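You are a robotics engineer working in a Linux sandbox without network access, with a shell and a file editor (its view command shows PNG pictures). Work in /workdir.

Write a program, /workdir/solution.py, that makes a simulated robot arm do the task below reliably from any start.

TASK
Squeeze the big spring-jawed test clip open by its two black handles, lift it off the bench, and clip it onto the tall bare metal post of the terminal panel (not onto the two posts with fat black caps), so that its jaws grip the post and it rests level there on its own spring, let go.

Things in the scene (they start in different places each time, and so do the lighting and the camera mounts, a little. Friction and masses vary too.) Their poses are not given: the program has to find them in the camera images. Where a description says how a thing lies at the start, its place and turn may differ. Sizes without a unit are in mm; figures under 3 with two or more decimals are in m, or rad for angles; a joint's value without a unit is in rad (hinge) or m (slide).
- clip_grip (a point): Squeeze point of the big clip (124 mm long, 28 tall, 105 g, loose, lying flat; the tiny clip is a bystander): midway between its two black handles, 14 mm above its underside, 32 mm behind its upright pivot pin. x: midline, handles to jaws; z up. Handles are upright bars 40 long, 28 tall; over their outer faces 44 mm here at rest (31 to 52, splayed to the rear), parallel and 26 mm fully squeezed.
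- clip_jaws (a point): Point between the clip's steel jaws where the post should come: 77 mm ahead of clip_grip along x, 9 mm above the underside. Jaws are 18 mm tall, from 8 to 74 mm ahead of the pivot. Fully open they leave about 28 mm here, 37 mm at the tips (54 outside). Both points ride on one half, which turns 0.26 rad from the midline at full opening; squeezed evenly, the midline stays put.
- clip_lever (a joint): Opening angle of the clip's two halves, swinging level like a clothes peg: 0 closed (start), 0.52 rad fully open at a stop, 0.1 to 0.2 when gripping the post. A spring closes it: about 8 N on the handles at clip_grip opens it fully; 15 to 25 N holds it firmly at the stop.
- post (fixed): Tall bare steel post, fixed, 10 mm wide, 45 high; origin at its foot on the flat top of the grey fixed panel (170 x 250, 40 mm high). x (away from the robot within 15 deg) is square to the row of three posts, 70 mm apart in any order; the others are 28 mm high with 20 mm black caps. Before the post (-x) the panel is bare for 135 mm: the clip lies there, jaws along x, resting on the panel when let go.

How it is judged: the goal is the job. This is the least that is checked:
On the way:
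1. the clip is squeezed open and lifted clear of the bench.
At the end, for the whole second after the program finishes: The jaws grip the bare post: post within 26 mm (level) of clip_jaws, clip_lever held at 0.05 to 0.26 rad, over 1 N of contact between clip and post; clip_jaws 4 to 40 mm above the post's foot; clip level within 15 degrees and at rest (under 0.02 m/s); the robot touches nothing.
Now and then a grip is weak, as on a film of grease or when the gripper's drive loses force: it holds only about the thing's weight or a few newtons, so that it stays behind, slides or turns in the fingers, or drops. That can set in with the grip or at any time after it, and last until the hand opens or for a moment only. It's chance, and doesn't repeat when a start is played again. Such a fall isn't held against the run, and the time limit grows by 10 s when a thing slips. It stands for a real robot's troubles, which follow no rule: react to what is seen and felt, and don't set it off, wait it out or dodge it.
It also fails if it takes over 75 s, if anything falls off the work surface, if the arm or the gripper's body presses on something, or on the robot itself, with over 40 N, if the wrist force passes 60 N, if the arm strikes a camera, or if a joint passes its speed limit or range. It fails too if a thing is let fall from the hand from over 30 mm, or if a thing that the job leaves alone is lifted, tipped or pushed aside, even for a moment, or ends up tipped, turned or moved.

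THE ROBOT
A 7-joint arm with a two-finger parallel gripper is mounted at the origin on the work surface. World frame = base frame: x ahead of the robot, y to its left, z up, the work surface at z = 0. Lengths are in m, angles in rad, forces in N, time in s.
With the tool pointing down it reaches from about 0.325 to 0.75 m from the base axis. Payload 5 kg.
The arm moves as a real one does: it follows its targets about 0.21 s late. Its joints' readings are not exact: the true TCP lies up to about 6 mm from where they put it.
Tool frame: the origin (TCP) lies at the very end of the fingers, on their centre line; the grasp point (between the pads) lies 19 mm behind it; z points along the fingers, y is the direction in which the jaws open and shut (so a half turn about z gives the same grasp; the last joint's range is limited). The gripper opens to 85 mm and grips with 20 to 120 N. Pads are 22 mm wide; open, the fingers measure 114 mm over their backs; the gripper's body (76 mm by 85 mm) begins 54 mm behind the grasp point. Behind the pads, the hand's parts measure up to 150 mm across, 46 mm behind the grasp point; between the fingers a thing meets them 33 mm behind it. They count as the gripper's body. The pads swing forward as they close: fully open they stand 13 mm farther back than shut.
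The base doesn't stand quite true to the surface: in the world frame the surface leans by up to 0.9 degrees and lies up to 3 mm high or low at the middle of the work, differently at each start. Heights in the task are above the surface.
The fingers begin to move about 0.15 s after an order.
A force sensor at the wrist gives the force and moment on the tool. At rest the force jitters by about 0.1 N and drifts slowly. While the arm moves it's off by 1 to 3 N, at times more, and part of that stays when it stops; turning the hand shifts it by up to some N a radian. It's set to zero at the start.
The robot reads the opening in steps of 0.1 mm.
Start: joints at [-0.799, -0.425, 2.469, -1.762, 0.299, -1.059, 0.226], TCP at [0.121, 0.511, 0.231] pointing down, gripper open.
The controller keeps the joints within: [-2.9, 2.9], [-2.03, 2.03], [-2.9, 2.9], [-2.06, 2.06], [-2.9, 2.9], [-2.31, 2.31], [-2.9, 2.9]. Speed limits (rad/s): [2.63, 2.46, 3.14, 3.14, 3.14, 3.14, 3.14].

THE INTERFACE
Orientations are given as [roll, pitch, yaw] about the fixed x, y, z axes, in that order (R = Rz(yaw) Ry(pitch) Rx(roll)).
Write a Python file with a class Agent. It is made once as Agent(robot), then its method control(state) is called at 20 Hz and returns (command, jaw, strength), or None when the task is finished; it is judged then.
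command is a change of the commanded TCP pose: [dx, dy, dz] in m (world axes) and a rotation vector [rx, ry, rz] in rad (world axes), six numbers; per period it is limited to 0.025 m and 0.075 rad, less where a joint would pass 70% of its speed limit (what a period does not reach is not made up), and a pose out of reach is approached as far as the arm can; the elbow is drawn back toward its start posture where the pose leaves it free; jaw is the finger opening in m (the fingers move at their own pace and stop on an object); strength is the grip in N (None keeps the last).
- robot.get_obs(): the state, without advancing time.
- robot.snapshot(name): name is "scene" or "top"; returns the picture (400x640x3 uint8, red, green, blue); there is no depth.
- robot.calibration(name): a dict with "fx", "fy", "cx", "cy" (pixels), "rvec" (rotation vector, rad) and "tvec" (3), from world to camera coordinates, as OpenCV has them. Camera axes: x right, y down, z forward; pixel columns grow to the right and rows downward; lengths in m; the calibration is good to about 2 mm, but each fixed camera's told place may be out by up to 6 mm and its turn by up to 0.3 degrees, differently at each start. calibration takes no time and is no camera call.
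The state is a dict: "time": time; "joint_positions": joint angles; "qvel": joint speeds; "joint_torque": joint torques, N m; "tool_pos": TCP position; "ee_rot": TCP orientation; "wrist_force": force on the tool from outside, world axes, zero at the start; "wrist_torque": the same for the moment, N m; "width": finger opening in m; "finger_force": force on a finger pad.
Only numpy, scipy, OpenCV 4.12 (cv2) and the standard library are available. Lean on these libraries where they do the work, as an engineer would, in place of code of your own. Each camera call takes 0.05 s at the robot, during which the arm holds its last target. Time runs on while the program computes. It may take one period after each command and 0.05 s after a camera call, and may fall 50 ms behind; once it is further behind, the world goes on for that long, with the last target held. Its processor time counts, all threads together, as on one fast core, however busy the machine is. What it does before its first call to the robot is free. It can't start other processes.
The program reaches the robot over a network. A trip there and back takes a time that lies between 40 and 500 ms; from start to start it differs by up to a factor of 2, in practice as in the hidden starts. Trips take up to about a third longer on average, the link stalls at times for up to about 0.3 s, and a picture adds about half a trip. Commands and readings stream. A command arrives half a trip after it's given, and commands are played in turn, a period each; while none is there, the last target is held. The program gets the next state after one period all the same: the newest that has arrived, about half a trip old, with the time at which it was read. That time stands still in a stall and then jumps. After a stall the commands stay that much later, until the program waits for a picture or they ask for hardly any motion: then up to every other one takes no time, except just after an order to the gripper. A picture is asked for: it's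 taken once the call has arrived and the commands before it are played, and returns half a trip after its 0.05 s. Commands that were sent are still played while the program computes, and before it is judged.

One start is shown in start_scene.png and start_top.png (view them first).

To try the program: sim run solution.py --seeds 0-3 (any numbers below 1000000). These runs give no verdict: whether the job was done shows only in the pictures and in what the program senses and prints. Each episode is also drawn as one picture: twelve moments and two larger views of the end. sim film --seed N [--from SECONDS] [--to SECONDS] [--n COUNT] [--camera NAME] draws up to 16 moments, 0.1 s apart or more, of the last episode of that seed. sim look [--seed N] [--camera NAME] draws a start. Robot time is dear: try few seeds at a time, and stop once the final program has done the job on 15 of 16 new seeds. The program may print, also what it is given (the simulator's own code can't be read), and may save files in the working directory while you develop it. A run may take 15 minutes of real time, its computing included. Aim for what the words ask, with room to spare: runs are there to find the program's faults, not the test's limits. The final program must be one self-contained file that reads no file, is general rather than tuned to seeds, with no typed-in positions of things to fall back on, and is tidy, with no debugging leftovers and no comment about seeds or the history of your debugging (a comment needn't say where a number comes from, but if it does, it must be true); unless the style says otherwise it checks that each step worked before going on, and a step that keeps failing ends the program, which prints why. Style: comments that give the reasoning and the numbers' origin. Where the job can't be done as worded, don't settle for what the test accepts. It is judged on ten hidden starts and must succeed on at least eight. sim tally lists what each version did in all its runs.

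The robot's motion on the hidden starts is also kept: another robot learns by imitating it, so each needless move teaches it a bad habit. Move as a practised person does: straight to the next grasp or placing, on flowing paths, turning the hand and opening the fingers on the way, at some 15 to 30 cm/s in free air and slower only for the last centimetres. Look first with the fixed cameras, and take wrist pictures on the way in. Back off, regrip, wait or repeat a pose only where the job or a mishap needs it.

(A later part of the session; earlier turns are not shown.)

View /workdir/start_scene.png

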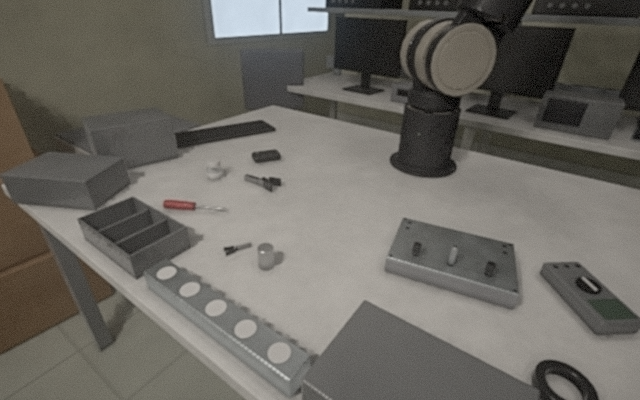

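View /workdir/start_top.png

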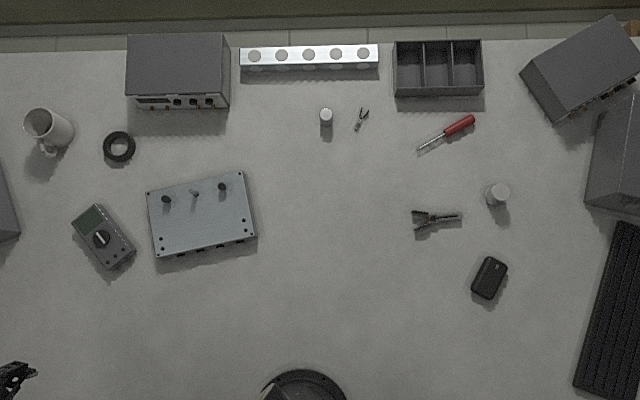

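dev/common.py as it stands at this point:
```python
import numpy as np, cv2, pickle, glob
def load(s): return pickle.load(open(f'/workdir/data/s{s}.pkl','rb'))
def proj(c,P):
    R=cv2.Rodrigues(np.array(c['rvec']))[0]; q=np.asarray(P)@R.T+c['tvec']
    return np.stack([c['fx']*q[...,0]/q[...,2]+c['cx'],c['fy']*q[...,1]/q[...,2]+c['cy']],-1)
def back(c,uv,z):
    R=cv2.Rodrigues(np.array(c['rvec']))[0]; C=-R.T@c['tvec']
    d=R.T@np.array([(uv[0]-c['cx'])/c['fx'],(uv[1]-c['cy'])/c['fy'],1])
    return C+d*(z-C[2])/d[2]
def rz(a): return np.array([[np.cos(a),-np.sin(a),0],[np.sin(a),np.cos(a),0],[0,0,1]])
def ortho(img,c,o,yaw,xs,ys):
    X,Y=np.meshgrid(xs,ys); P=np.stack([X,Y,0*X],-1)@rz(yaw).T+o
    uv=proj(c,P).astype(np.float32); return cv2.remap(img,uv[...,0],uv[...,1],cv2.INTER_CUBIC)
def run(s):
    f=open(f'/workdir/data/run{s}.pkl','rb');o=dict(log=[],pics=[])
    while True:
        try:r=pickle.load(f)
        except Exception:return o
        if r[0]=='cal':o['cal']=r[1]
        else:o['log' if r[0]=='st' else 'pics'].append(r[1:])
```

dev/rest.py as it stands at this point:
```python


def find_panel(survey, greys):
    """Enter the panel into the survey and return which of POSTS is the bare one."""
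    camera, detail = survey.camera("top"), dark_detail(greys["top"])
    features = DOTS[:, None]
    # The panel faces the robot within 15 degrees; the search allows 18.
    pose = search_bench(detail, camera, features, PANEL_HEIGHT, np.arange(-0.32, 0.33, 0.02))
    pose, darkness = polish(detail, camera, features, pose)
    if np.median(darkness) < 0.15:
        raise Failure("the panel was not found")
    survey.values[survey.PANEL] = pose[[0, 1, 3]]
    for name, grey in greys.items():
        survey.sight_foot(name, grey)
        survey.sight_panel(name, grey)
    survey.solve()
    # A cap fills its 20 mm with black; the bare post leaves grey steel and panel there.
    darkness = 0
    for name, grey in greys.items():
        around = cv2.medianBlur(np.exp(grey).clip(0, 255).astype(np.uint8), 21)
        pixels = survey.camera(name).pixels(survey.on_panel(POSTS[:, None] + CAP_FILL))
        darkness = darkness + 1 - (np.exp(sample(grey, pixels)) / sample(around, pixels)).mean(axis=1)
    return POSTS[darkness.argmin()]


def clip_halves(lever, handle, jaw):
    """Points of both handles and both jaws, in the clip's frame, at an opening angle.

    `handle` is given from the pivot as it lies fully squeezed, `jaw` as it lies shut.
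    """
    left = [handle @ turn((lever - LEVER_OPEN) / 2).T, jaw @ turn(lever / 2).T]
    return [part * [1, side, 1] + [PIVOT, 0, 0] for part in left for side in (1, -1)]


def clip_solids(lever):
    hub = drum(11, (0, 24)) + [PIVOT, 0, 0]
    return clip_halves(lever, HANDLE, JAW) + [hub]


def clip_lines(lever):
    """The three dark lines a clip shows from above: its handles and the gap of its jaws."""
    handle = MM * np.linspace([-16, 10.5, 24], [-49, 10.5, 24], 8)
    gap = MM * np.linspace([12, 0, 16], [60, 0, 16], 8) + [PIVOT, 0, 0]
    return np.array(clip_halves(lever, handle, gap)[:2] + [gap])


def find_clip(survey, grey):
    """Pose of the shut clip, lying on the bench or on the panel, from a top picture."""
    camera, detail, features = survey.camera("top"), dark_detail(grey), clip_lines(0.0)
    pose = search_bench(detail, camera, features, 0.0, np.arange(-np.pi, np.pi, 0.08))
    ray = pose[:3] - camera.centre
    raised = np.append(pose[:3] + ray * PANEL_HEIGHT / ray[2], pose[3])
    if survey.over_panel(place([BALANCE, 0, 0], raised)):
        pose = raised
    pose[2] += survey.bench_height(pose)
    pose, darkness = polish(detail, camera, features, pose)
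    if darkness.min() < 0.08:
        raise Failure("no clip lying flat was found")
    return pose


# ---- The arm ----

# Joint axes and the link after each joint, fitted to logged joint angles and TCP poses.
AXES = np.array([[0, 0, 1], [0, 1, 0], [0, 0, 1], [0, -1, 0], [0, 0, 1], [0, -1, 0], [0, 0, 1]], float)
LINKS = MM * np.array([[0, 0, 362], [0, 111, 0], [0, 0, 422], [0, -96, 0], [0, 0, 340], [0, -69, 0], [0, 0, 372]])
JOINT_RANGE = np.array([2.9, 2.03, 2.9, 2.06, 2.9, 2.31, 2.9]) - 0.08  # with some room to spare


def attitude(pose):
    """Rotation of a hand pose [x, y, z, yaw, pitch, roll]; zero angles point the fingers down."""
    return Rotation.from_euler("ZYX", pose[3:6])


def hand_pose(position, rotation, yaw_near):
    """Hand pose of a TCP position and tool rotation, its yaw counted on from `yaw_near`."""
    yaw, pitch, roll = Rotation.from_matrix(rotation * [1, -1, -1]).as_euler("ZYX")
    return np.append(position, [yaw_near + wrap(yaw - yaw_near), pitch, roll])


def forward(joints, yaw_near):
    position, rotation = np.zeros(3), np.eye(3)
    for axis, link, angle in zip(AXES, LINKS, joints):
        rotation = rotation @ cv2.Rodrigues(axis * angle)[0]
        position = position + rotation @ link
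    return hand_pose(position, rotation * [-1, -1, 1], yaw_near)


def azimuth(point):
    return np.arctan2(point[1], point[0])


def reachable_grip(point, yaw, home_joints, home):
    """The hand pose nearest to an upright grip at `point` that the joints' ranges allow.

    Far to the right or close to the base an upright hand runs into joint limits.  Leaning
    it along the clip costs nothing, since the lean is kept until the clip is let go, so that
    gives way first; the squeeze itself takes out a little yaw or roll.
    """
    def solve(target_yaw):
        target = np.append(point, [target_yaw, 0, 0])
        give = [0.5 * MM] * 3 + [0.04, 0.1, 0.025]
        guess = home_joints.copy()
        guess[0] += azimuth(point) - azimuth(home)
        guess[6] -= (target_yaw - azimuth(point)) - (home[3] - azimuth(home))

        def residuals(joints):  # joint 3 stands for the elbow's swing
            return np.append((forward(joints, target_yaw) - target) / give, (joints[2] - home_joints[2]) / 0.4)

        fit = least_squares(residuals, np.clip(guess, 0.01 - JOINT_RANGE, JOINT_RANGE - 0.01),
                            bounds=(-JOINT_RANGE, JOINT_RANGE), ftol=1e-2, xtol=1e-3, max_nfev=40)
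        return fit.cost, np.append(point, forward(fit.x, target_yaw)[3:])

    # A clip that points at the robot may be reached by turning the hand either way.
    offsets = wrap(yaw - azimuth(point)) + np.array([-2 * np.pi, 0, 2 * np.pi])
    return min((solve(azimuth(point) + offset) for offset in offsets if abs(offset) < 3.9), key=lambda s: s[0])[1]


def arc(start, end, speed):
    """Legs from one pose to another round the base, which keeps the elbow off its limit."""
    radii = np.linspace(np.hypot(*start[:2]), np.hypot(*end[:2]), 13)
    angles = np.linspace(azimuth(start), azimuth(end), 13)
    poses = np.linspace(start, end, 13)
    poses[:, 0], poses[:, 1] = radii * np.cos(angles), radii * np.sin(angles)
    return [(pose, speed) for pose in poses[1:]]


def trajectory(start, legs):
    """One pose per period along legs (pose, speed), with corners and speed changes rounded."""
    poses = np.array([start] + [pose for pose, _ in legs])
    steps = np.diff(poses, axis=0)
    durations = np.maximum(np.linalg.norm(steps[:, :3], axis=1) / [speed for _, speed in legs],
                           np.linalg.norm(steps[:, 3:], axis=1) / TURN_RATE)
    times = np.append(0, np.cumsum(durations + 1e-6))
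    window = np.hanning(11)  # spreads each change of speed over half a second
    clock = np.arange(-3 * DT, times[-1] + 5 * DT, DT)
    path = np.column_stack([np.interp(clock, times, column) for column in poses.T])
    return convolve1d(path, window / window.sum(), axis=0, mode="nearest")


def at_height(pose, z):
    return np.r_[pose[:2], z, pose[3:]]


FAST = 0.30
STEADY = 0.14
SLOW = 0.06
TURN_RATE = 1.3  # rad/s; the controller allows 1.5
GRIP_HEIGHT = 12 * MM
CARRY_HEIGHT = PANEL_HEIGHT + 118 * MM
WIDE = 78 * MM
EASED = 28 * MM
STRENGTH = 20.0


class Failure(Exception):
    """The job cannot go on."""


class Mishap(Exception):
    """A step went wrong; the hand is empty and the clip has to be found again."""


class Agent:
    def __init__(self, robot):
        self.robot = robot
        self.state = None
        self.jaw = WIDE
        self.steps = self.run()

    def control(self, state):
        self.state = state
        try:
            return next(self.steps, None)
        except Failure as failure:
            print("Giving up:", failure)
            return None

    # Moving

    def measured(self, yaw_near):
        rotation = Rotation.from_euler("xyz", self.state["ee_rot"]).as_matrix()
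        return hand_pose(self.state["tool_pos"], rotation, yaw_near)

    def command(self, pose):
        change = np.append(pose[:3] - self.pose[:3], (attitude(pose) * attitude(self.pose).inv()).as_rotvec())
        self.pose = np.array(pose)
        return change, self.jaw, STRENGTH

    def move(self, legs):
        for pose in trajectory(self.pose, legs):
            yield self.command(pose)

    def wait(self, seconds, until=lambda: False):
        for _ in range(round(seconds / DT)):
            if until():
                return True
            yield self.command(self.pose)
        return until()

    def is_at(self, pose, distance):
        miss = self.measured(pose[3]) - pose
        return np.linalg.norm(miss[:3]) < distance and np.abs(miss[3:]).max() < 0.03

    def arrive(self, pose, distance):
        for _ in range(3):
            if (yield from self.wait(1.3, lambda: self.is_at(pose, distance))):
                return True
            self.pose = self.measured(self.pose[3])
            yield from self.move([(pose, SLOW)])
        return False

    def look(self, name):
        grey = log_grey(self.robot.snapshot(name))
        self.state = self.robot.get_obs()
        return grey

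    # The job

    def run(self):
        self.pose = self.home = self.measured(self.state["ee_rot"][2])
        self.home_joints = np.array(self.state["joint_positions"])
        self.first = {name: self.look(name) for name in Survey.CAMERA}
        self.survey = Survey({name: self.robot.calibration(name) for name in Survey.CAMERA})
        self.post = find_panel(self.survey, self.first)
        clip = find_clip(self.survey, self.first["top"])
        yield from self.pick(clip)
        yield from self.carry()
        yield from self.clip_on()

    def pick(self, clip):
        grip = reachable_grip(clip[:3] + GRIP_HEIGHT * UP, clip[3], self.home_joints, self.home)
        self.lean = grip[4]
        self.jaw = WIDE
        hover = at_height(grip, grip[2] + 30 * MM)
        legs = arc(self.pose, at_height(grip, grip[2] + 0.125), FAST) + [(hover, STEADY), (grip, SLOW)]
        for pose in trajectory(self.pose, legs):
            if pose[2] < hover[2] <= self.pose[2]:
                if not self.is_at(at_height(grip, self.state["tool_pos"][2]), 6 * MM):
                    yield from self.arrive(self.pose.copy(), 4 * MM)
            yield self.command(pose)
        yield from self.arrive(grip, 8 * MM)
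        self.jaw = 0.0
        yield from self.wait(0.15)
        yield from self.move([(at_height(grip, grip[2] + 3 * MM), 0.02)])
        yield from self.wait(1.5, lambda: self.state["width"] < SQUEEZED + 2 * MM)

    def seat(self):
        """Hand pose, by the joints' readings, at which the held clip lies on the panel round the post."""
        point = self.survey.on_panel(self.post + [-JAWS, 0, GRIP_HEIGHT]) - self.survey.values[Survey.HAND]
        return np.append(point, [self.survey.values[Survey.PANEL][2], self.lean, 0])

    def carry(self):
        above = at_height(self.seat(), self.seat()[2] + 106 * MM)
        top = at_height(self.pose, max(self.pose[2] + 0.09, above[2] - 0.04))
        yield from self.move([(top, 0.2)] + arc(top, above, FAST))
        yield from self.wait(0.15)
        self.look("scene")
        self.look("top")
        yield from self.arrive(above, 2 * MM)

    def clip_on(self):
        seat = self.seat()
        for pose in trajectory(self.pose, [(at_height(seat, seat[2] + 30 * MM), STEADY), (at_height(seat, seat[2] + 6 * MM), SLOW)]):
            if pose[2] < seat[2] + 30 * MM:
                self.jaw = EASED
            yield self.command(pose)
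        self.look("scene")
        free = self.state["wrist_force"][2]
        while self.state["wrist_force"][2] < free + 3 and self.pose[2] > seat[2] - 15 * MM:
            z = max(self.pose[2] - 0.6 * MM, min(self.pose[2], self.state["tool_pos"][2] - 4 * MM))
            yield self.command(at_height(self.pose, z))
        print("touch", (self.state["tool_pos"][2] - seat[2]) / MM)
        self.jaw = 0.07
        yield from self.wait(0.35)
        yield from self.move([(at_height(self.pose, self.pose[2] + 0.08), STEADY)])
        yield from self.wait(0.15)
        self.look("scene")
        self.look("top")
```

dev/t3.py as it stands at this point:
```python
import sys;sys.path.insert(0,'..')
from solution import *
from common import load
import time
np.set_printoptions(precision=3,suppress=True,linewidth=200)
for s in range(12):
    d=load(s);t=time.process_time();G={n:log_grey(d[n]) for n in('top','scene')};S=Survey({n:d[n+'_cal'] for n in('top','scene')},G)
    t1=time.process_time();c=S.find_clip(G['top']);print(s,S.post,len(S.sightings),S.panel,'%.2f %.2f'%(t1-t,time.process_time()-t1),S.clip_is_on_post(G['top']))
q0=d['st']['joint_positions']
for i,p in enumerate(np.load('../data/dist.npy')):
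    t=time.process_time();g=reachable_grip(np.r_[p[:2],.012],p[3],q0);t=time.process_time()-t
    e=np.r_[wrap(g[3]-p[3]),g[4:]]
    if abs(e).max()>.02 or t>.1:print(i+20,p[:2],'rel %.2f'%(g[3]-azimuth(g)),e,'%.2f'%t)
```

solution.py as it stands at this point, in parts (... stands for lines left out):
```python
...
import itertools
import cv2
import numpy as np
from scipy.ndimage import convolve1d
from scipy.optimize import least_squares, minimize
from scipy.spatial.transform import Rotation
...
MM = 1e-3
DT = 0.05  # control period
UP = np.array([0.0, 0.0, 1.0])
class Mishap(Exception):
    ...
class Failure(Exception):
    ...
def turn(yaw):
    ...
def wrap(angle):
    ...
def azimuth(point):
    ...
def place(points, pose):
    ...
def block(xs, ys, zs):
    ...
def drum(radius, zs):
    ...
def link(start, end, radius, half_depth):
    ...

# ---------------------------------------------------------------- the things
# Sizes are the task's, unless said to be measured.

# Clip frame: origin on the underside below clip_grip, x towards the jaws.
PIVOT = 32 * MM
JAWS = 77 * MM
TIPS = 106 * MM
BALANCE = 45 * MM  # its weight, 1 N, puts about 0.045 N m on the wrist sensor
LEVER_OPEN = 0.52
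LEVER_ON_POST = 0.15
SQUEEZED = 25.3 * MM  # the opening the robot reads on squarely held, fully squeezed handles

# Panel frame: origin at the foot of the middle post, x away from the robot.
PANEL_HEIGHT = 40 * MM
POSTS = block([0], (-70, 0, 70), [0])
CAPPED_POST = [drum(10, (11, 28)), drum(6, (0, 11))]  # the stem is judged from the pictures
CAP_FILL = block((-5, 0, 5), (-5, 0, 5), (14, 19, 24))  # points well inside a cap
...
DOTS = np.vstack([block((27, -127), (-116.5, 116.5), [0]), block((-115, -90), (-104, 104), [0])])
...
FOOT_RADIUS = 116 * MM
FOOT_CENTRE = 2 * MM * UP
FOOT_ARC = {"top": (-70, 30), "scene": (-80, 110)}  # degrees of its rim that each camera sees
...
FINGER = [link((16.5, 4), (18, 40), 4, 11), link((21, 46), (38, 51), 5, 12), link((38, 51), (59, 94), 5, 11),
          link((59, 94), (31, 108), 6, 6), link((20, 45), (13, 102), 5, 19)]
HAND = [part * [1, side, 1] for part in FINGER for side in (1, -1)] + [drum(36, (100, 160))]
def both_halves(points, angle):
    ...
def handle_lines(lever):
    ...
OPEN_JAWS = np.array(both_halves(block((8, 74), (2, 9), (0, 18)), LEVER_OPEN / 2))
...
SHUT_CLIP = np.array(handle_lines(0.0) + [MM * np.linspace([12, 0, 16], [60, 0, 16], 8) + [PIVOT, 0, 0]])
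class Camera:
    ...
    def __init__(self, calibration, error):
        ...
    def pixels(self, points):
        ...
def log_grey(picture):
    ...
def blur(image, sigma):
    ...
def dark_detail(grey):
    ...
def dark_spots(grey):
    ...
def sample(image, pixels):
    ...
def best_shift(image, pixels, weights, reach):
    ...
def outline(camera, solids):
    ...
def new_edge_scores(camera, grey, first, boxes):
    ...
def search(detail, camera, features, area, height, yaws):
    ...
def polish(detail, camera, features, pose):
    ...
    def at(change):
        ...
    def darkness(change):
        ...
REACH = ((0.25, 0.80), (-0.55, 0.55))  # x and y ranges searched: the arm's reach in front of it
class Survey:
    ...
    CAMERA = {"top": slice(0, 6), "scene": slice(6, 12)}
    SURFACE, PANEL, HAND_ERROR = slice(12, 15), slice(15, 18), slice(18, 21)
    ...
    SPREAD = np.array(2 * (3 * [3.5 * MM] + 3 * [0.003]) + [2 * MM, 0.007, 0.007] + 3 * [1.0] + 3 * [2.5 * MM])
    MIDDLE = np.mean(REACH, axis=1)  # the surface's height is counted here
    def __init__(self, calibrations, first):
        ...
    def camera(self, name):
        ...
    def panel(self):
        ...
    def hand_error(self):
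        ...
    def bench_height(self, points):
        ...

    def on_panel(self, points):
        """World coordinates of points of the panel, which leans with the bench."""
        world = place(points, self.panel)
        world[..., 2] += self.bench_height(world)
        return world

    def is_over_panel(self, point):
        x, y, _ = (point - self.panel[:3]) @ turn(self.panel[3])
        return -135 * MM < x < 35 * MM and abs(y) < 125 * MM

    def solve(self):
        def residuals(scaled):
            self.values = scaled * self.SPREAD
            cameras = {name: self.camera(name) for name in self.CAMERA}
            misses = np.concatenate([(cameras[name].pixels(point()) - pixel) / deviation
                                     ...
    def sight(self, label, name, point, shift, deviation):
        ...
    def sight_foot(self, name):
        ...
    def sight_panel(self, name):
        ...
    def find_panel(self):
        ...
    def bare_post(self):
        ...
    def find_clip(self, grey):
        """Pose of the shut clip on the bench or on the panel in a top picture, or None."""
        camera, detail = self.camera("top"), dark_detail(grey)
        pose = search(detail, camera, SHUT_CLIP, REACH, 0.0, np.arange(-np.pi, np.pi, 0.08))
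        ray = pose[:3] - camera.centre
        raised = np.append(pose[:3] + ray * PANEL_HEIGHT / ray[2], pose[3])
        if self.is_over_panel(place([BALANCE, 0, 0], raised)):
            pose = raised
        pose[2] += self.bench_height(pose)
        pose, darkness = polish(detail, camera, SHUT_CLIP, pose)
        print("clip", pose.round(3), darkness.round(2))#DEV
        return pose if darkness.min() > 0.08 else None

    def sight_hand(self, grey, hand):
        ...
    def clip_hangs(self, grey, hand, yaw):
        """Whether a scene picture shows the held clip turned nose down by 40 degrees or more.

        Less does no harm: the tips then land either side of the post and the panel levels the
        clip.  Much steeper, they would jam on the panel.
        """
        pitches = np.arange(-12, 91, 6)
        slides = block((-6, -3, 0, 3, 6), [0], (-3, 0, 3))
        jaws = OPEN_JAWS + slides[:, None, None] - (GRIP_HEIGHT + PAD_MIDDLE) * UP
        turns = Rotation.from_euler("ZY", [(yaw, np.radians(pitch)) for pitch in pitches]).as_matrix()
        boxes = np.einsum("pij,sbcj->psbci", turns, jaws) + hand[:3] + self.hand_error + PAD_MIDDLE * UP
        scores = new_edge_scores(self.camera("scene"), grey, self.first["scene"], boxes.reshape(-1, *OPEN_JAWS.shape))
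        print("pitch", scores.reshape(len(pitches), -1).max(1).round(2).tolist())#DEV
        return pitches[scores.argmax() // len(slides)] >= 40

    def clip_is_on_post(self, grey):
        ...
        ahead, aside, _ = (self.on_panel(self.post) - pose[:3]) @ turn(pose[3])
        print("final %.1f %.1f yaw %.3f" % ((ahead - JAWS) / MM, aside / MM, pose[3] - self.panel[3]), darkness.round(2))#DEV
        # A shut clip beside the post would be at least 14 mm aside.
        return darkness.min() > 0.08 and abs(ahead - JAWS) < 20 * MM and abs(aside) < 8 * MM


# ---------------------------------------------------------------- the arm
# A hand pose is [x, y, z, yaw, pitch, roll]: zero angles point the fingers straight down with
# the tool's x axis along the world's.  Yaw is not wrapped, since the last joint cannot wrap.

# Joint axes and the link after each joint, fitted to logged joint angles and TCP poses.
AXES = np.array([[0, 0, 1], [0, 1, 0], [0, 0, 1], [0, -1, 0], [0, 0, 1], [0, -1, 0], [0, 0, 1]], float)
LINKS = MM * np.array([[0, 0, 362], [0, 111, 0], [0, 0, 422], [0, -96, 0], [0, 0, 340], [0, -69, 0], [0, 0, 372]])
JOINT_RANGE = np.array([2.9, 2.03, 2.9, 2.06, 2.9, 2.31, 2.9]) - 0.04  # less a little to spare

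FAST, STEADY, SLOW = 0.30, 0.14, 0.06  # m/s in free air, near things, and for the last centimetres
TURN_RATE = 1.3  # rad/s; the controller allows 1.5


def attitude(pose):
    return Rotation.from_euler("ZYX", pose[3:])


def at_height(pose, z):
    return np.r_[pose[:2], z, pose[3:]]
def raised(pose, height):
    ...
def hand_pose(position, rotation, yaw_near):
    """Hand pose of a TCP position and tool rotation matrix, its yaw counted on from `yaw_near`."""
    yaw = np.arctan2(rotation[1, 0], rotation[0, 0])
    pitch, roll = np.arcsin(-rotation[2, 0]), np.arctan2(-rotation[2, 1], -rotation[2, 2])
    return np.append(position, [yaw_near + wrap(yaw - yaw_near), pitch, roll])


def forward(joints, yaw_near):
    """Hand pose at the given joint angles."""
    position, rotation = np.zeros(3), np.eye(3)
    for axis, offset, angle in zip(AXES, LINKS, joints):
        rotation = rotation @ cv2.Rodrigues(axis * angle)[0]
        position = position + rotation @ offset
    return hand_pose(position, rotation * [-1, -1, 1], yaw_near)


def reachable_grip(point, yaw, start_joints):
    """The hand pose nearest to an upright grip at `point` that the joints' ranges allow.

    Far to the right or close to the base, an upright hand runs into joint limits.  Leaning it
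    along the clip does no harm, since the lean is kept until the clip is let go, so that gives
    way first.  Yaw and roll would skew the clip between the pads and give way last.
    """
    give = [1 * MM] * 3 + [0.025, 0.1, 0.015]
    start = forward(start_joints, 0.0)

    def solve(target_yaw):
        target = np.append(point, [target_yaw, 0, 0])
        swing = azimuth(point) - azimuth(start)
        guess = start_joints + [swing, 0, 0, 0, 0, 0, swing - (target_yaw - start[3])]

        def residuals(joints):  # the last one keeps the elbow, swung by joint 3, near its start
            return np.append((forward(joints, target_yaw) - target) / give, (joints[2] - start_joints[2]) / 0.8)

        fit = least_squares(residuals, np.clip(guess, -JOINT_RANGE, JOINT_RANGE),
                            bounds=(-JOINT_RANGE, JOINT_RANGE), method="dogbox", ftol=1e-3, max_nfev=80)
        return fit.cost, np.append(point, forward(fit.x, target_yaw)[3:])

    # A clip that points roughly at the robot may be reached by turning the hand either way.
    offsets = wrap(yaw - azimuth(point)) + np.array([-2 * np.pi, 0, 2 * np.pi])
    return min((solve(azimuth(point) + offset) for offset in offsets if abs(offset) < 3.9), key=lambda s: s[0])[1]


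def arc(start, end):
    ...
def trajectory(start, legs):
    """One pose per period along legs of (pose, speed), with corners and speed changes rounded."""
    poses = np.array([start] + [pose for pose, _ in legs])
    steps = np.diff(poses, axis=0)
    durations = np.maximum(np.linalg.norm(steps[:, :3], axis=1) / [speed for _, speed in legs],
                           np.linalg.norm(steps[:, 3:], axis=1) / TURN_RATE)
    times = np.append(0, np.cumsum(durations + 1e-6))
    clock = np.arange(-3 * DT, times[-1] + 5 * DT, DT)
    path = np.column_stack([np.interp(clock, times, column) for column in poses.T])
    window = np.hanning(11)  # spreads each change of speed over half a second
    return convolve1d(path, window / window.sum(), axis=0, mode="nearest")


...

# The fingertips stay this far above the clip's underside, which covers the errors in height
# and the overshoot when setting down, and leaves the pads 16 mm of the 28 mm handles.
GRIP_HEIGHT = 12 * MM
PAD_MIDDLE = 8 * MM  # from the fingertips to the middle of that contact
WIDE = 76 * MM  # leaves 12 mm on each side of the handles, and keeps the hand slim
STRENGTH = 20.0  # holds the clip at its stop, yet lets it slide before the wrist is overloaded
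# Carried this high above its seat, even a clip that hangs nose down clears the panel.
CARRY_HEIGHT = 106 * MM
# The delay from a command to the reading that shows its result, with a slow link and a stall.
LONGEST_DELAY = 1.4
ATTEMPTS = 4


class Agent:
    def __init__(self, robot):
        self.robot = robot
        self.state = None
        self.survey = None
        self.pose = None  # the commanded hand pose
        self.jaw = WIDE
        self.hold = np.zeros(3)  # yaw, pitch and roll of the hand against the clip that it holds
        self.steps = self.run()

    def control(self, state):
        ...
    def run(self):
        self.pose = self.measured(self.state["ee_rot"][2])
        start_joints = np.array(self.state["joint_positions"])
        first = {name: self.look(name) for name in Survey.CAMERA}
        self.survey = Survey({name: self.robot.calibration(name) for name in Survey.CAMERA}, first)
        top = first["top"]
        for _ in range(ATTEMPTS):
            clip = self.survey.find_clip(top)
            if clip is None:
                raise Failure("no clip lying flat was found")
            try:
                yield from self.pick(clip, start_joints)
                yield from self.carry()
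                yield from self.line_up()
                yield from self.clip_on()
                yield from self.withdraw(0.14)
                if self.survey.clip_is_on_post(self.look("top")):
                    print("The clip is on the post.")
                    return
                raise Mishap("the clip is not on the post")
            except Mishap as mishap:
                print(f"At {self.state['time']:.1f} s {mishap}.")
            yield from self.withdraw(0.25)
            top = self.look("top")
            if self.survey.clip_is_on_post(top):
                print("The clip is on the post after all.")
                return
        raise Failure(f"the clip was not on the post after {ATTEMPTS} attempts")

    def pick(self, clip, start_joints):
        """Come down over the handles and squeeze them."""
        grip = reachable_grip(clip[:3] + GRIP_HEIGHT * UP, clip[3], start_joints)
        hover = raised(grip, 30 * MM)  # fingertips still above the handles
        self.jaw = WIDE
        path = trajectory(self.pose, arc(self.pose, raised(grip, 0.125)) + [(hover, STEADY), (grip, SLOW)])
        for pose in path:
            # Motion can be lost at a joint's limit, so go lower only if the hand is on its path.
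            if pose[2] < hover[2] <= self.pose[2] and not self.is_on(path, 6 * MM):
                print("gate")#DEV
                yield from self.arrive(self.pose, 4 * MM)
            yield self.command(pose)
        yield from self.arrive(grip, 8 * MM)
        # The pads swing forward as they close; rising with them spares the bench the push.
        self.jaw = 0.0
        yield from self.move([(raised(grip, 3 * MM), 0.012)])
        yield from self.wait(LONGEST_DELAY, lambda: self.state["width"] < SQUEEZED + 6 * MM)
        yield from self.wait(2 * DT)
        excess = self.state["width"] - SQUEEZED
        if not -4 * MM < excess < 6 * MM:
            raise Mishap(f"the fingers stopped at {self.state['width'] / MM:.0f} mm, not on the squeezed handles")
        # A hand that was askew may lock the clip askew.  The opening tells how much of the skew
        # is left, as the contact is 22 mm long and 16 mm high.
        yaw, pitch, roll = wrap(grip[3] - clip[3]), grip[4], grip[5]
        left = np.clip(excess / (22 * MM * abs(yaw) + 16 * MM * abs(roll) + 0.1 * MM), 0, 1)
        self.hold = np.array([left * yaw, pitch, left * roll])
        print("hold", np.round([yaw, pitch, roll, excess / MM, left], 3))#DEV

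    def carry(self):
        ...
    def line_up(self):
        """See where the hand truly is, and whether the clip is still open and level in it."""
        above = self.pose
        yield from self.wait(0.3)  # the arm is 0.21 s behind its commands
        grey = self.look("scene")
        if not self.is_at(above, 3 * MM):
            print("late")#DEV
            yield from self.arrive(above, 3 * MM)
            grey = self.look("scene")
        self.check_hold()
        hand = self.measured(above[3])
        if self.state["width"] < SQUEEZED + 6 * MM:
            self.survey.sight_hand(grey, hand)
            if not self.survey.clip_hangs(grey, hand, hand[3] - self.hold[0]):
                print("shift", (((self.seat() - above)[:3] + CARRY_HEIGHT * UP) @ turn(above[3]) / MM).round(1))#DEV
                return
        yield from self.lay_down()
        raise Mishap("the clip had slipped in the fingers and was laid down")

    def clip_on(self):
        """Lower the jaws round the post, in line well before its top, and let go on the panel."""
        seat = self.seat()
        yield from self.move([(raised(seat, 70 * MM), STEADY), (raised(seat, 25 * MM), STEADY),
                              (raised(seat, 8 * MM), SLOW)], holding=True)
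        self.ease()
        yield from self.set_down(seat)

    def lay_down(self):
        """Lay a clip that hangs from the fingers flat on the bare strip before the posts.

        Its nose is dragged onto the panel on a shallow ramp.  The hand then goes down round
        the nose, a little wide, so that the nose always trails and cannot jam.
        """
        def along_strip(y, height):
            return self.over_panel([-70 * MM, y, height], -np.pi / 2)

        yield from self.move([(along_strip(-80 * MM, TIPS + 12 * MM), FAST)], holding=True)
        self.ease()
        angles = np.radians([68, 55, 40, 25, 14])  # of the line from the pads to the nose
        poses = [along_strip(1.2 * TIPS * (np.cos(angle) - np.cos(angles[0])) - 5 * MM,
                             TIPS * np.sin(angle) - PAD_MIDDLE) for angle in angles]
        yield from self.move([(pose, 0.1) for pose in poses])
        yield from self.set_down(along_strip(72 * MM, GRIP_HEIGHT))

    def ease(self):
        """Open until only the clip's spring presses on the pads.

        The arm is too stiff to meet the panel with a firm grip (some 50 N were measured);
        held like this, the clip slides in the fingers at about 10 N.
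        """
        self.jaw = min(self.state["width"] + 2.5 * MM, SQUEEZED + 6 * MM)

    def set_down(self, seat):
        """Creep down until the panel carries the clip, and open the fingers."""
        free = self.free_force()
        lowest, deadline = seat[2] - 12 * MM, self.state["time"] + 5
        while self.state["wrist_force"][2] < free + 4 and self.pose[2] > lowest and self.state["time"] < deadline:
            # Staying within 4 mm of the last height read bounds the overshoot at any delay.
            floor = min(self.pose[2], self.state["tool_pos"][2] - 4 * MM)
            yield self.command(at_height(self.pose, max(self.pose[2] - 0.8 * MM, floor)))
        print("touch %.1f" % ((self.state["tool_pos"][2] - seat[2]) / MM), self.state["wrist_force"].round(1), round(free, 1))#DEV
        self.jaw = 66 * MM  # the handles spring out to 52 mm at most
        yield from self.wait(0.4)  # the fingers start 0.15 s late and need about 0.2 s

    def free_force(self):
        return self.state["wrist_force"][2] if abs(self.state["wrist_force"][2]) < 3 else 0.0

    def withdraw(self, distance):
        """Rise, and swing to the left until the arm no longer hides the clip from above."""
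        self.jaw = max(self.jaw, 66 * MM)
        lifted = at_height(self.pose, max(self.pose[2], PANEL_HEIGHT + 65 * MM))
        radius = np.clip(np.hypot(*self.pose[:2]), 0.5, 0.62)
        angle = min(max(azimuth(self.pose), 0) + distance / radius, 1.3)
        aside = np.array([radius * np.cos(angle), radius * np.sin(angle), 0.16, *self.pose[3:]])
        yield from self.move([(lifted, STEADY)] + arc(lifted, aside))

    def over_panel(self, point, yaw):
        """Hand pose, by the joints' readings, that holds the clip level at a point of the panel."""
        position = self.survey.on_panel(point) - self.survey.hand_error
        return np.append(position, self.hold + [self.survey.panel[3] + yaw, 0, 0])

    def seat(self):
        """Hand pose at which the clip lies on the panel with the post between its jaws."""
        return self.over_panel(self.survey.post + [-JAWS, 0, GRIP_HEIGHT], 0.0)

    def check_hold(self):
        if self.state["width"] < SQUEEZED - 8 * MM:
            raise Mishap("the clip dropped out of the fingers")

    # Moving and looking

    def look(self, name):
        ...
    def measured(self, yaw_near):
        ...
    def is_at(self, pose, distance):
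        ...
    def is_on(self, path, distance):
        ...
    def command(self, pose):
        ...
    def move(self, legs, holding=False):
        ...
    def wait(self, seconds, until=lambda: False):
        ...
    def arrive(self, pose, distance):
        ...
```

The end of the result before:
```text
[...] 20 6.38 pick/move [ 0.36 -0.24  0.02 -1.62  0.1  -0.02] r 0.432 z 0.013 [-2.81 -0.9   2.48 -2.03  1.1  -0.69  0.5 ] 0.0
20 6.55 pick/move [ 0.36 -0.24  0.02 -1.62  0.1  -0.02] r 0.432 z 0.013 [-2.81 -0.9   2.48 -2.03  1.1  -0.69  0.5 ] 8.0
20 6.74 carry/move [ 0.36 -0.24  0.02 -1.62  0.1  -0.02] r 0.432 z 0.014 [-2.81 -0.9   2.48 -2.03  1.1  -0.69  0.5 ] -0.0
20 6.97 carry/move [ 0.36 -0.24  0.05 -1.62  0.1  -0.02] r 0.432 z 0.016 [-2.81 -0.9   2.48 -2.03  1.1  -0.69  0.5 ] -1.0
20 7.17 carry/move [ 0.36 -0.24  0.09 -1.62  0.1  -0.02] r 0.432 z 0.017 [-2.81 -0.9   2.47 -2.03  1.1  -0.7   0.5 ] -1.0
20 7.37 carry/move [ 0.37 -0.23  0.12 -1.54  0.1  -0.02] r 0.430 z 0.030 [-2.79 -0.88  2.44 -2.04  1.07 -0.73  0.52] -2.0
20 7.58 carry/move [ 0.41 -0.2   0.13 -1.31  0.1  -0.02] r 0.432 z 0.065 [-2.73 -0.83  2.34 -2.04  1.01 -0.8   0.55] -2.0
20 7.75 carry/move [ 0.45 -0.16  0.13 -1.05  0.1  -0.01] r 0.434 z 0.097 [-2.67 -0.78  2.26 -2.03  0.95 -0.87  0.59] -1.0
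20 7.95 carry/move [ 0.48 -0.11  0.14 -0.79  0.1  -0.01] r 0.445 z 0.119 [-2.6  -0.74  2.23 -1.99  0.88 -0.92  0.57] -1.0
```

```bash
cd /workdir; sim film --seed 2 --from 14.6 --to 15.8 --n 12; python3 - <<'E'
import cv2,glob
f=sorted(glob.glob('pics/part_*_2.png'))[-1];im=cv2.imread(f);print(f,im.shape)
E
```

View /workdir/pics/part_4_2.png

```text
picture: /workdir/pics/part_4_2.png
pics/part_4_2.png (675, 1200, 3)
```

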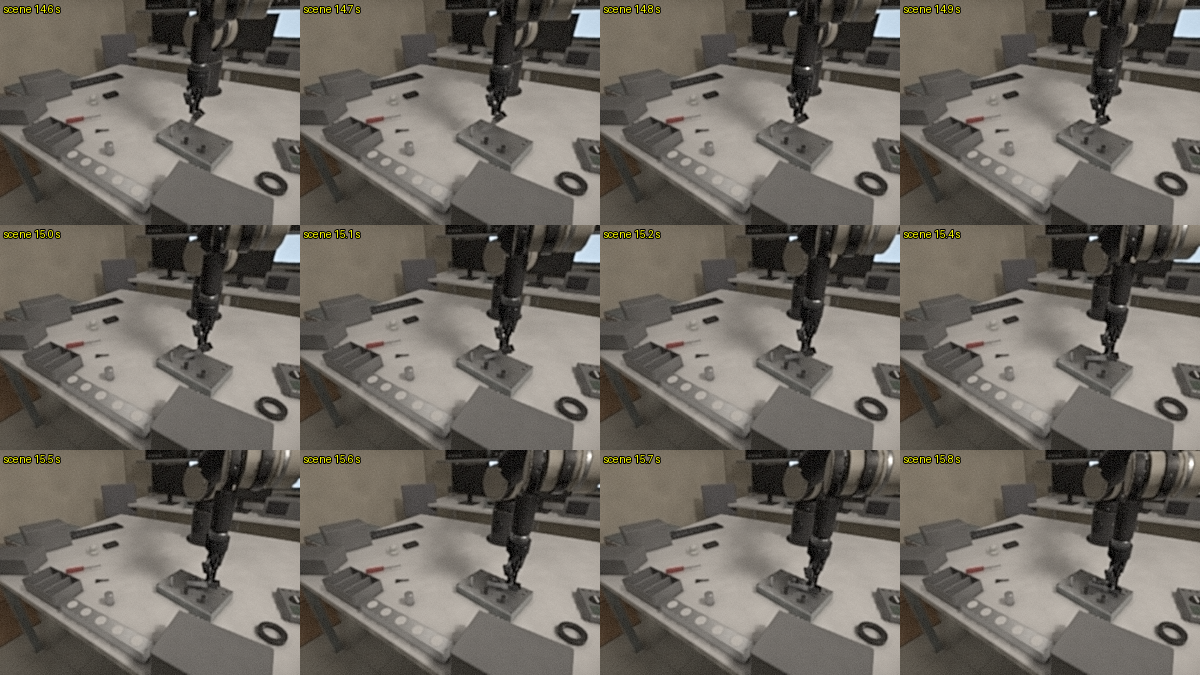

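```bash
cd /workdir; python3 - <<'E'
s=open('solution.py').read()
def rep(a,b):
    global s
    assert s.count(a)==1,a
    s=s.replace(a,b)
def between(a,b,new):
    global s
    i=s.index(a);j=s.index(b,i);s=s[:i]+new+s[j:]
between("# A hand pose is","\n# Joint axes",'''# A hand pose is [x, y, z, yaw, lean x, lean y]: the hand points down, is turned by the yaw and
# then leant by that level rotation vector.  Blending such poses moves the wrist evenly, however
# far the hand turns.  Yaw is not wrapped, since the last joint cannot wrap.
''')
rep('''    return Rotation.from_euler("ZYX", pose[3:])
''','''    return Rotation.from_rotvec([*pose[4:], 0]) * Rotation.from_rotvec(pose[3] * UP)


def turned(angles, yaw):
    """A hand's yaw and lean after turning everything about the vertical."""
    return np.append(angles[0] + yaw, turn(yaw)[:2, :2] @ angles[1:])
''')
between("    yaw = np.arctan2(rotation[1, 0]","\n\ndef forward",'''    yaw = np.arctan2(rotation[1, 0] + rotation[0, 1], rotation[0, 0] - rotation[1, 1])
    lean = np.array([rotation[1, 2], -rotation[0, 2]]) / np.sinc(np.arccos(min(-rotation[2, 2], 1)) / np.pi)
    return np.r_[position, yaw_near + wrap(yaw - yaw_near), lean]
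''')
between("def reachable_grip","def arc",'''def reachable_grip(target, post, start_joints):
    """The hand pose nearest to an upright grip at `target` that the joints' ranges allow.

    Far to the right or close to the base, an upright hand runs into joint limits.  Leaning it
    along the clip does no harm, since the lean is kept until the clip is let go, so that gives
    way first, as far as it also suits the post.  Yaw and sideways lean would skew the clip
    between the pads and give way last.
    """
    give = [1 * MM] * 3 + [0.025, 0.015, 0.1]
    suits_post = (WRIST_REACH - (np.hypot(*post[:2]) - JAWS)) / LINKS[-1, 2]
    start = forward(start_joints, 0.0)

    def solve(yaw):
        swing = azimuth(target) - azimuth(start)
        guess = start_joints + [swing, 0, 0, 0, 0, 0, swing - (yaw - start[3])]

        def residuals(joints):
            pose = forward(joints, yaw)
            miss = np.append(pose[:3] - target[:3], turned(pose[3:], -yaw))
            elbow_swing = joints[2] - start_joints[2]
            return np.r_[miss / give, (miss[5] - np.clip(miss[5], *suits_post)) / 0.01, elbow_swing / 0.6]

        fit = least_squares(residuals, np.clip(guess, -JOINT_RANGE, JOINT_RANGE),
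                            bounds=(-JOINT_RANGE, JOINT_RANGE), method="dogbox", ftol=1e-3, max_nfev=80)
        return fit.cost, np.append(target[:3], forward(fit.x, yaw)[3:])

    # A clip that points roughly at the robot may be reached by turning the hand either way.
    offsets = wrap(target[3] - azimuth(target)) + np.array([-2 * np.pi, 0, 2 * np.pi])
    return min((solve(azimuth(target) + offset) for offset in offsets if abs(offset) < 3.9), key=lambda s: s[0])[1]


''')
rep('''to spare

FAST''','''to spare
WRIST_REACH = np.array([0.46, 0.72])  # from the base axis, with the elbow neither folded up nor straight

FAST''')
between("    durations = np.maximum(","    times =",'''    # The last joint makes up for the base's swing as well as turning the hand.
    wrist_turns = steps[:, 3] - np.diff(azimuth(poses.T))
    durations = np.max([np.linalg.norm(steps[:, :3], axis=1) / [speed for _, speed in legs],
                        np.linalg.norm(steps[:, 3:], axis=1) / TURN_RATE, np.abs(wrist_turns) / WRIST_RATE], axis=0)
''')
rep('''allows 1.5
''','''allows 1.5
WRIST_RATE = 1.6  # rad/s; motion is lost beyond 2.2, and the elbow's swing adds to it
''')
rep('''    def is_over_panel(self, point):
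        x, y, _ = (point - self.panel[:3]) @ turn(self.panel[3])
        return -135 * MM < x < 35 * MM and abs(y) < 125 * MM
''','''    def over_panel(self, points):
        """Whether any of the points lies within the panel's outline."""
        x, y, _ = ((points - self.panel[:3]) @ turn(self.panel[3])).T
        return np.any((-135 * MM < x) & (x < 35 * MM) & (np.abs(y) < 125 * MM))
''')
rep('''        raised = np.append(pose[:3] + ray * PANEL_HEIGHT / ray[2], pose[3])
        if self.is_over_panel(place([BALANCE, 0, 0], raised)):
            pose = raised
''','''        higher = np.append(pose[:3] + ray * PANEL_HEIGHT / ray[2], pose[3])
        # The panel holds the handles up if it is under them or under the clip's balance point.
        if self.over_panel(place([[0, 0, 0], [BALANCE, 0, 0]], higher)):
            pose = higher
''')
rep('''        print("pitch", scores.reshape(len(pitches), -1).max(1).round(2).tolist())#DEV
        return pitches[scores.argmax() // len(slides)] >= 40
''','''        scores = scores.reshape(len(pitches), -1).max(axis=1)
        level, steep = scores[pitches < 40].max(), scores[pitches >= 40].max()
        print("pitch %.2f %.2f" % (level, steep))#DEV
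        # In trials the jaws scored 0.2 or more where they were and about 0.1 in empty space,
        # but new shadows on the panel could score as much as the jaws.
        return level < max(0.15, 0.75 * steep)
''')
between("    def pick(self","    def carry",'''    def pick(self, clip):
        """Come down over the handles and squeeze them."""
        if clip[2] < PANEL_HEIGHT / 2:
            for side in (1, -1):  # room for an open finger, 15 mm thick and 22 wide, and 4 mm more
                if self.survey.over_panel(place(block((-15, 0, 15), [side * (WIDE / MM / 2 + 19)], [0]), clip)):
                    yield from self.pull_clear(clip, -side)
        grip = yield from self.reach(clip, WIDE)
        # The pads swing forward as they close; rising with them spares the bench the push.
        self.jaw = 0.0
        yield from self.move([(raised(grip, 3 * MM), 0.012)])
        yield from self.wait(LONGEST_DELAY, lambda: self.state["width"] < SQUEEZED + SLACK)
        yield from self.wait(2 * DT)  # the last millimetres
        excess = self.state["width"] - SQUEEZED
        if abs(excess) > SLACK:
            raise Mishap(f"the fingers stopped at {self.state['width'] / MM:.0f} mm, not on the squeezed handles")
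        # A hand that was askew may lock the clip askew.  The opening tells how much of the skew
        # is left, as the contact is 22 mm long and 16 mm high.
        yaw, roll, pitch = turned(grip[3:], -clip[3])
        yaw = wrap(yaw)
        left = np.clip(excess / (22 * MM * abs(yaw) + 16 * MM * abs(roll) + 0.1 * MM), 0, 1)
        self.hold = np.array([left * yaw, left * roll, pitch])
        print("hold", np.round([yaw, roll, pitch, excess / MM, left], 3))#DEV

    def reach(self, target, opening):
        """Bring the open fingers down either side of a flat-lying pose; returns the hand pose."""
        point = target[:3] + GRIP_HEIGHT * UP - self.survey.hand_error
        grip = reachable_grip(np.append(point, target[3]), self.survey.on_panel(self.survey.post), self.start_joints)
        hover = raised(grip, 30 * MM)  # fingertips still above the handles
        self.jaw = opening
        path = trajectory(self.pose, arc(self.pose, raised(grip, 0.125)) + [(hover, STEADY), (grip, SLOW)])
        for pose in path:
            # Motion can be lost at a joint's limit, so go lower only if the hand is on its path.
            if pose[2] < hover[2] <= self.pose[2] and not self.is_on(path, 6 * MM):
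                print("gate")#DEV
                yield from self.arrive(self.pose, 4 * MM)
            yield self.command(pose)
        yield from self.arrive(grip, 8 * MM)
        return grip

    def pull_clear(self, clip, side):
        """Pinch the free handle of a clip that fell against the panel, and pull it away."""
        handle = np.append(place([-3 * MM, side * 20 * MM, 0], clip), clip[3] - side * LEVER_OPEN / 2)
        grip = yield from self.reach(handle, 22 * MM)  # the inner finger fits between the handles
        self.jaw = 0.0
        yield from self.wait(0.4)
        away = turn(clip[3]) @ [0, side * 45 * MM, 3 * MM]
        yield from self.move([(grip + np.append(away, [0, 0, 0]), SLOW)])
        self.jaw = 22 * MM
        yield from self.wait(0.4)
        raise Mishap("the clip lay too close to the panel and was pulled clear")

''')
rep("yield from self.pick(clip, start_joints)","yield from self.pick(clip)")
rep("        start_joints = np.array(self.state[\"joint_positions\"])","        self.start_joints = np.array(self.state[\"joint_positions\"])")
rep("        self.survey = None\n","        self.survey = None\n        self.start_joints = None\n")
rep("# yaw, pitch and roll of the hand against the clip that it holds","# the hand's yaw and lean in the frame of the clip that it holds")
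rep('if self.state["width"] < SQUEEZED + 6 * MM:\n            self.survey','if self.state["width"] < SQUEEZED + SLACK:\n            self.survey')
between("    def clip_on","    def check_hold",'''    def clip_on(self):
        """Lower the jaws round the post, in line well before its top, and let go on the panel."""
        seat = self.seat()
        yield from self.move([(raised(seat, 70 * MM), STEADY), (raised(seat, 25 * MM), STEADY),
                              (raised(seat, 8 * MM), SLOW)], holding=True)
        self.ease()
        # The reading is still one from above the panel, unless the clip has caught on something.
        free = np.clip(self.state["wrist_force"][2], -3, 1)
        lowest = seat[2] - 7 * MM  # the fingertips stay clear of the panel
        for _ in range(round(4 / DT)):
            if self.state["wrist_force"][2] > free + 4 or self.pose[2] <= lowest:
                break
            # Staying within 4 mm of the last height read bounds the overshoot at any delay.
            floor = min(self.pose[2], self.state["tool_pos"][2] - 4 * MM)
            yield self.command(at_height(self.pose, max(self.pose[2] - 0.8 * MM, floor)))
        print("touch %.1f" % ((self.state["tool_pos"][2] - seat[2]) / MM), self.state["wrist_force"].round(1), round(free, 1))#DEV
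        yield from self.let_go()

    def lay_down(self):
        """Lay a clip that hangs from the fingers on the bare strip before the posts.

        Its nose is dragged onto the panel on a shallow ramp.  The hand then goes down round
        the nose, a little wide, so that the nose trails and cannot jam.  It stops 36 mm up:
        the clip may have slid, and the fingertips must not come down on top of it.
        """
        def along_strip(y, height):
            return self.holding_at([-70 * MM, y, height], -np.pi / 2)

        yield from self.move([(along_strip(-80 * MM, HANGING + 10 * MM), FAST)], holding=True)
        self.ease()
        angles = np.radians([68, 55, 40, 28, 19])  # of the line from the fingertips to the nose
        ys, heights = 1.2 * HANGING * (np.cos(angles) - np.cos(angles[0])), HANGING * np.sin(angles)
        yield from self.move([(along_strip(y, height), 0.1) for y, height in zip(ys, heights)])
        yield from self.let_go()

    def ease(self):
        """Open until only the clip's spring presses on the pads.

        The arm is too stiff to meet the panel with a firm grip (some 50 N were measured);
        held like this, the clip slides in the fingers at about 10 N.
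        """
        self.jaw = min(self.state["width"] + 2.5 * MM, SQUEEZED + SLACK)

    def let_go(self):
        self.jaw = 66 * MM  # the handles spring out to 52 mm at most
        yield from self.wait(0.4)  # the fingers start 0.15 s late and need about 0.25 s

    def withdraw(self, distance):
        """Rise, and swing to the left until the arm no longer hides the clip from above."""
        lifted = at_height(self.pose, max(self.pose[2], PANEL_HEIGHT + 65 * MM))
        radius = np.clip(np.hypot(*self.pose[:2]), 0.52, 0.62)
        angle = min(max(azimuth(self.pose), 0) + distance / radius, 1.3)
        aside = np.array([radius * np.cos(angle), radius * np.sin(angle), 0.16, self.pose[3], 0, 0])
        yield from self.move([(lifted, STEADY)] + arc(lifted, aside))

    def holding_at(self, point, yaw):
        """Hand pose, by the joints' readings, for a TCP and a level clip's yaw in the panel's frame."""
        position = self.survey.on_panel(point) - self.survey.hand_error
        return np.append(position, turned(self.hold, self.survey.panel[3] + yaw))

    def seat(self):
        """Hand pose at which the clip lies on the panel with the post between its jaws."""
        return self.holding_at(self.survey.post + [-JAWS, 0, GRIP_HEIGHT], 0.0)

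''')
rep('''        if self.state["width"] < SQUEEZED - 8 * MM:
''','''        if self.state["width"] < SQUEEZED - SLACK:
            self.jaw = WIDE
''')
rep('''        if abs(excess) > SLACK:
''','''        if abs(excess) > SLACK:
            yield from self.let_go()
''')
rep('''{self.state['width'] / MM:.0f} mm, not on''','''{(SQUEEZED + excess) / MM:.0f} mm, not on''')
rep("TIPS = 106 * MM\n","")
between("# Carried this high","# The delay",'''SLACK = 6 * MM  # an opening further than this from SQUEEZED is not a grip on the open clip
HANGING = 112 * MM  # a clip that has turned nose down was felt to reach about this far below the TCP
CARRY_HEIGHT = HANGING  # above the seat, so that even a hanging clip clears the panel
''')
open('solution.py','w').write(s)
E
cd dev; cat > t6.py <<'E'
import sys;sys.path.insert(0,'..')
from solution import *
from common import load
import time
np.set_printoptions(precision=3,suppress=True,linewidth=200)
p=np.array([0,0,0,2.5,.2,-.13]);print(hand_pose(p[:3],attitude(p).as_matrix()*[1,-1,-1],2.),p)
d=load(0);q0=d['st']['joint_positions'];S=Survey.__new__(Survey);S.values=np.zeros(21)
for i,p in enumerate(np.load('../data/dist.npy')):
    S.values[S.PANEL]=p[[4,5,7]];post=S.on_panel([0,0,0])
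    t=time.process_time();g=reachable_grip(np.r_[p[:2],.012,p[3]],post,q0);t=time.process_time()-t
    e=turned(g[3:],-p[3]);e[0]=wrap(e[0])
    room=[w for w in range(30,120,2) if S.over_panel(place(block((-15,0,15),(-w,w),[0]),p[:4]))]
    if abs(e).max()>.02 or t>.1 or room:print(i+20,p[:2],'rel %.2f'%(g[3]-azimuth(g)),e,'%.2f'%t,room[:1],post[:2])
E
python3 t6.py
```

```text
[ 0.    0.    0.    2.5   0.2  -0.13] [ 0.    0.    0.    2.5   0.2  -0.13]
20 [ 0.36  -0.233] rel -1.05 [ 0.001 -0.004  0.135] 0.04 [] [0.63  0.009]
21 [ 0.593 -0.414] rel 2.03 [ 0.    -0.004  0.272] 0.02 [] [0.596 0.231]
23 [ 0.431 -0.142] rel -0.13 [0.    0.    0.026] 0.01 [] [0.694 0.022]
25 [ 0.504 -0.337] rel 1.80 [ 0.    -0.     0.021] 0.01 [] [ 0.694 -0.02 ]
29 [ 0.637 -0.08 ] rel -3.06 [ 0.    -0.     0.002] 0.10 [76] [0.693 0.116]
31 [ 0.391 -0.376] rel 2.33 [0.027 0.004 0.105] 0.10 [] [0.636 0.088]
35 [ 0.513 -0.431] rel -3.26 [0.001 0.01  0.308] 0.15 [] [0.594 0.051]
42 [ 0.369 -0.264] rel 1.40 [0.    0.005 0.03 ] 0.04 [] [0.696 0.164]
43 [ 0.356 -0.264] rel 1.30 [0.    0.007 0.094] 0.03 [] [0.657 0.143]
44 [ 0.548 -0.367] rel 2.69 [0.037 0.024 0.147] 0.15 [] [0.572 0.167]
48 [ 0.633 -0.149] rel -2.01 [ 0.  0. -0.] 0.01 [118] [0.534 0.06 ]
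52 [ 0.436 -0.362] rel -3.66 [ 0.04  -0.017  0.206] 0.15 [] [0.628 0.056]
53 [ 0.435 -0.124] rel 1.18 [0.    0.003 0.042] 0.03 [] [0.652 0.286]
60 [ 0.638 -0.221] rel -2.65 [-0.    -0.     0.073] 0.11 [] [ 0.509 -0.03 ]
63 [ 0.561 -0.343] rel -0.61 [ 0.    -0.    -0.051] 0.02 [] [0.546 0.248]
65 [ 0.46  -0.215] rel -2.40 [-0.     0.     0.026] 0.03 [] [0.49  0.195]
70 [ 0.349 -0.371] rel 1.25 [ 0.    -0.004  0.131] 0.03 [] [0.513 0.214]
71 [ 0.546 -0.268] rel 2.55 [ 0.    -0.     0.045] 0.07 [] [0.506 0.12 ]
73 [ 0.38  -0.234] rel -0.43 [ 0.    -0.     0.046] 0.01 [] [0.658 0.01 ]
76 [ 0.578 -0.39 ] rel 1.68 [ 0.001 -0.008  0.244] 0.03 [] [0.528 0.127]
79 [ 0.435 -0.343] rel 1.22 [ 0.    -0.001  0.021] 0.01 [] [ 0.671 -0.069]
81 [ 0.404 -0.207] rel 1.90 [ 0.     0.002 -0.036] 0.02 [] [0.531 0.219]
84 [ 0.465 -0.36 ] rel 1.00 [ 0.    -0.006  0.076] 0.02 [] [0.516 0.146]
85 [ 0.629 -0.173] rel -3.37 [ 0.004 -0.001  0.056] 0.12 [] [0.629 0.072]
86 [ 0.503 -0.346] rel -2.37 [0.    0.006 0.04 ] 0.02 [] [ 0.521 -0.025]
89 [ 0.525 -0.364] rel 2.55 [0.025 0.01  0.092] 0.20 [] [0.517 0.19 ]
91 [ 0.523 -0.405] rel 1.08 [ 0.03  -0.131  0.22 ] 0.05 [] [0.558 0.244]
94 [ 0.429 -0.415] rel 2.49 [0.05  0.045 0.192] 0.20 [] [0.614 0.189]
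95 [ 0.573 -0.39 ] rel 1.78 [ 0.    -0.005  0.211] 0.02 [] [0.656 0.209]
99 [ 0.521 -0.215] rel 0.16 [-0.    -0.     0.026] 0.01 [] [0.514 0.118]
```

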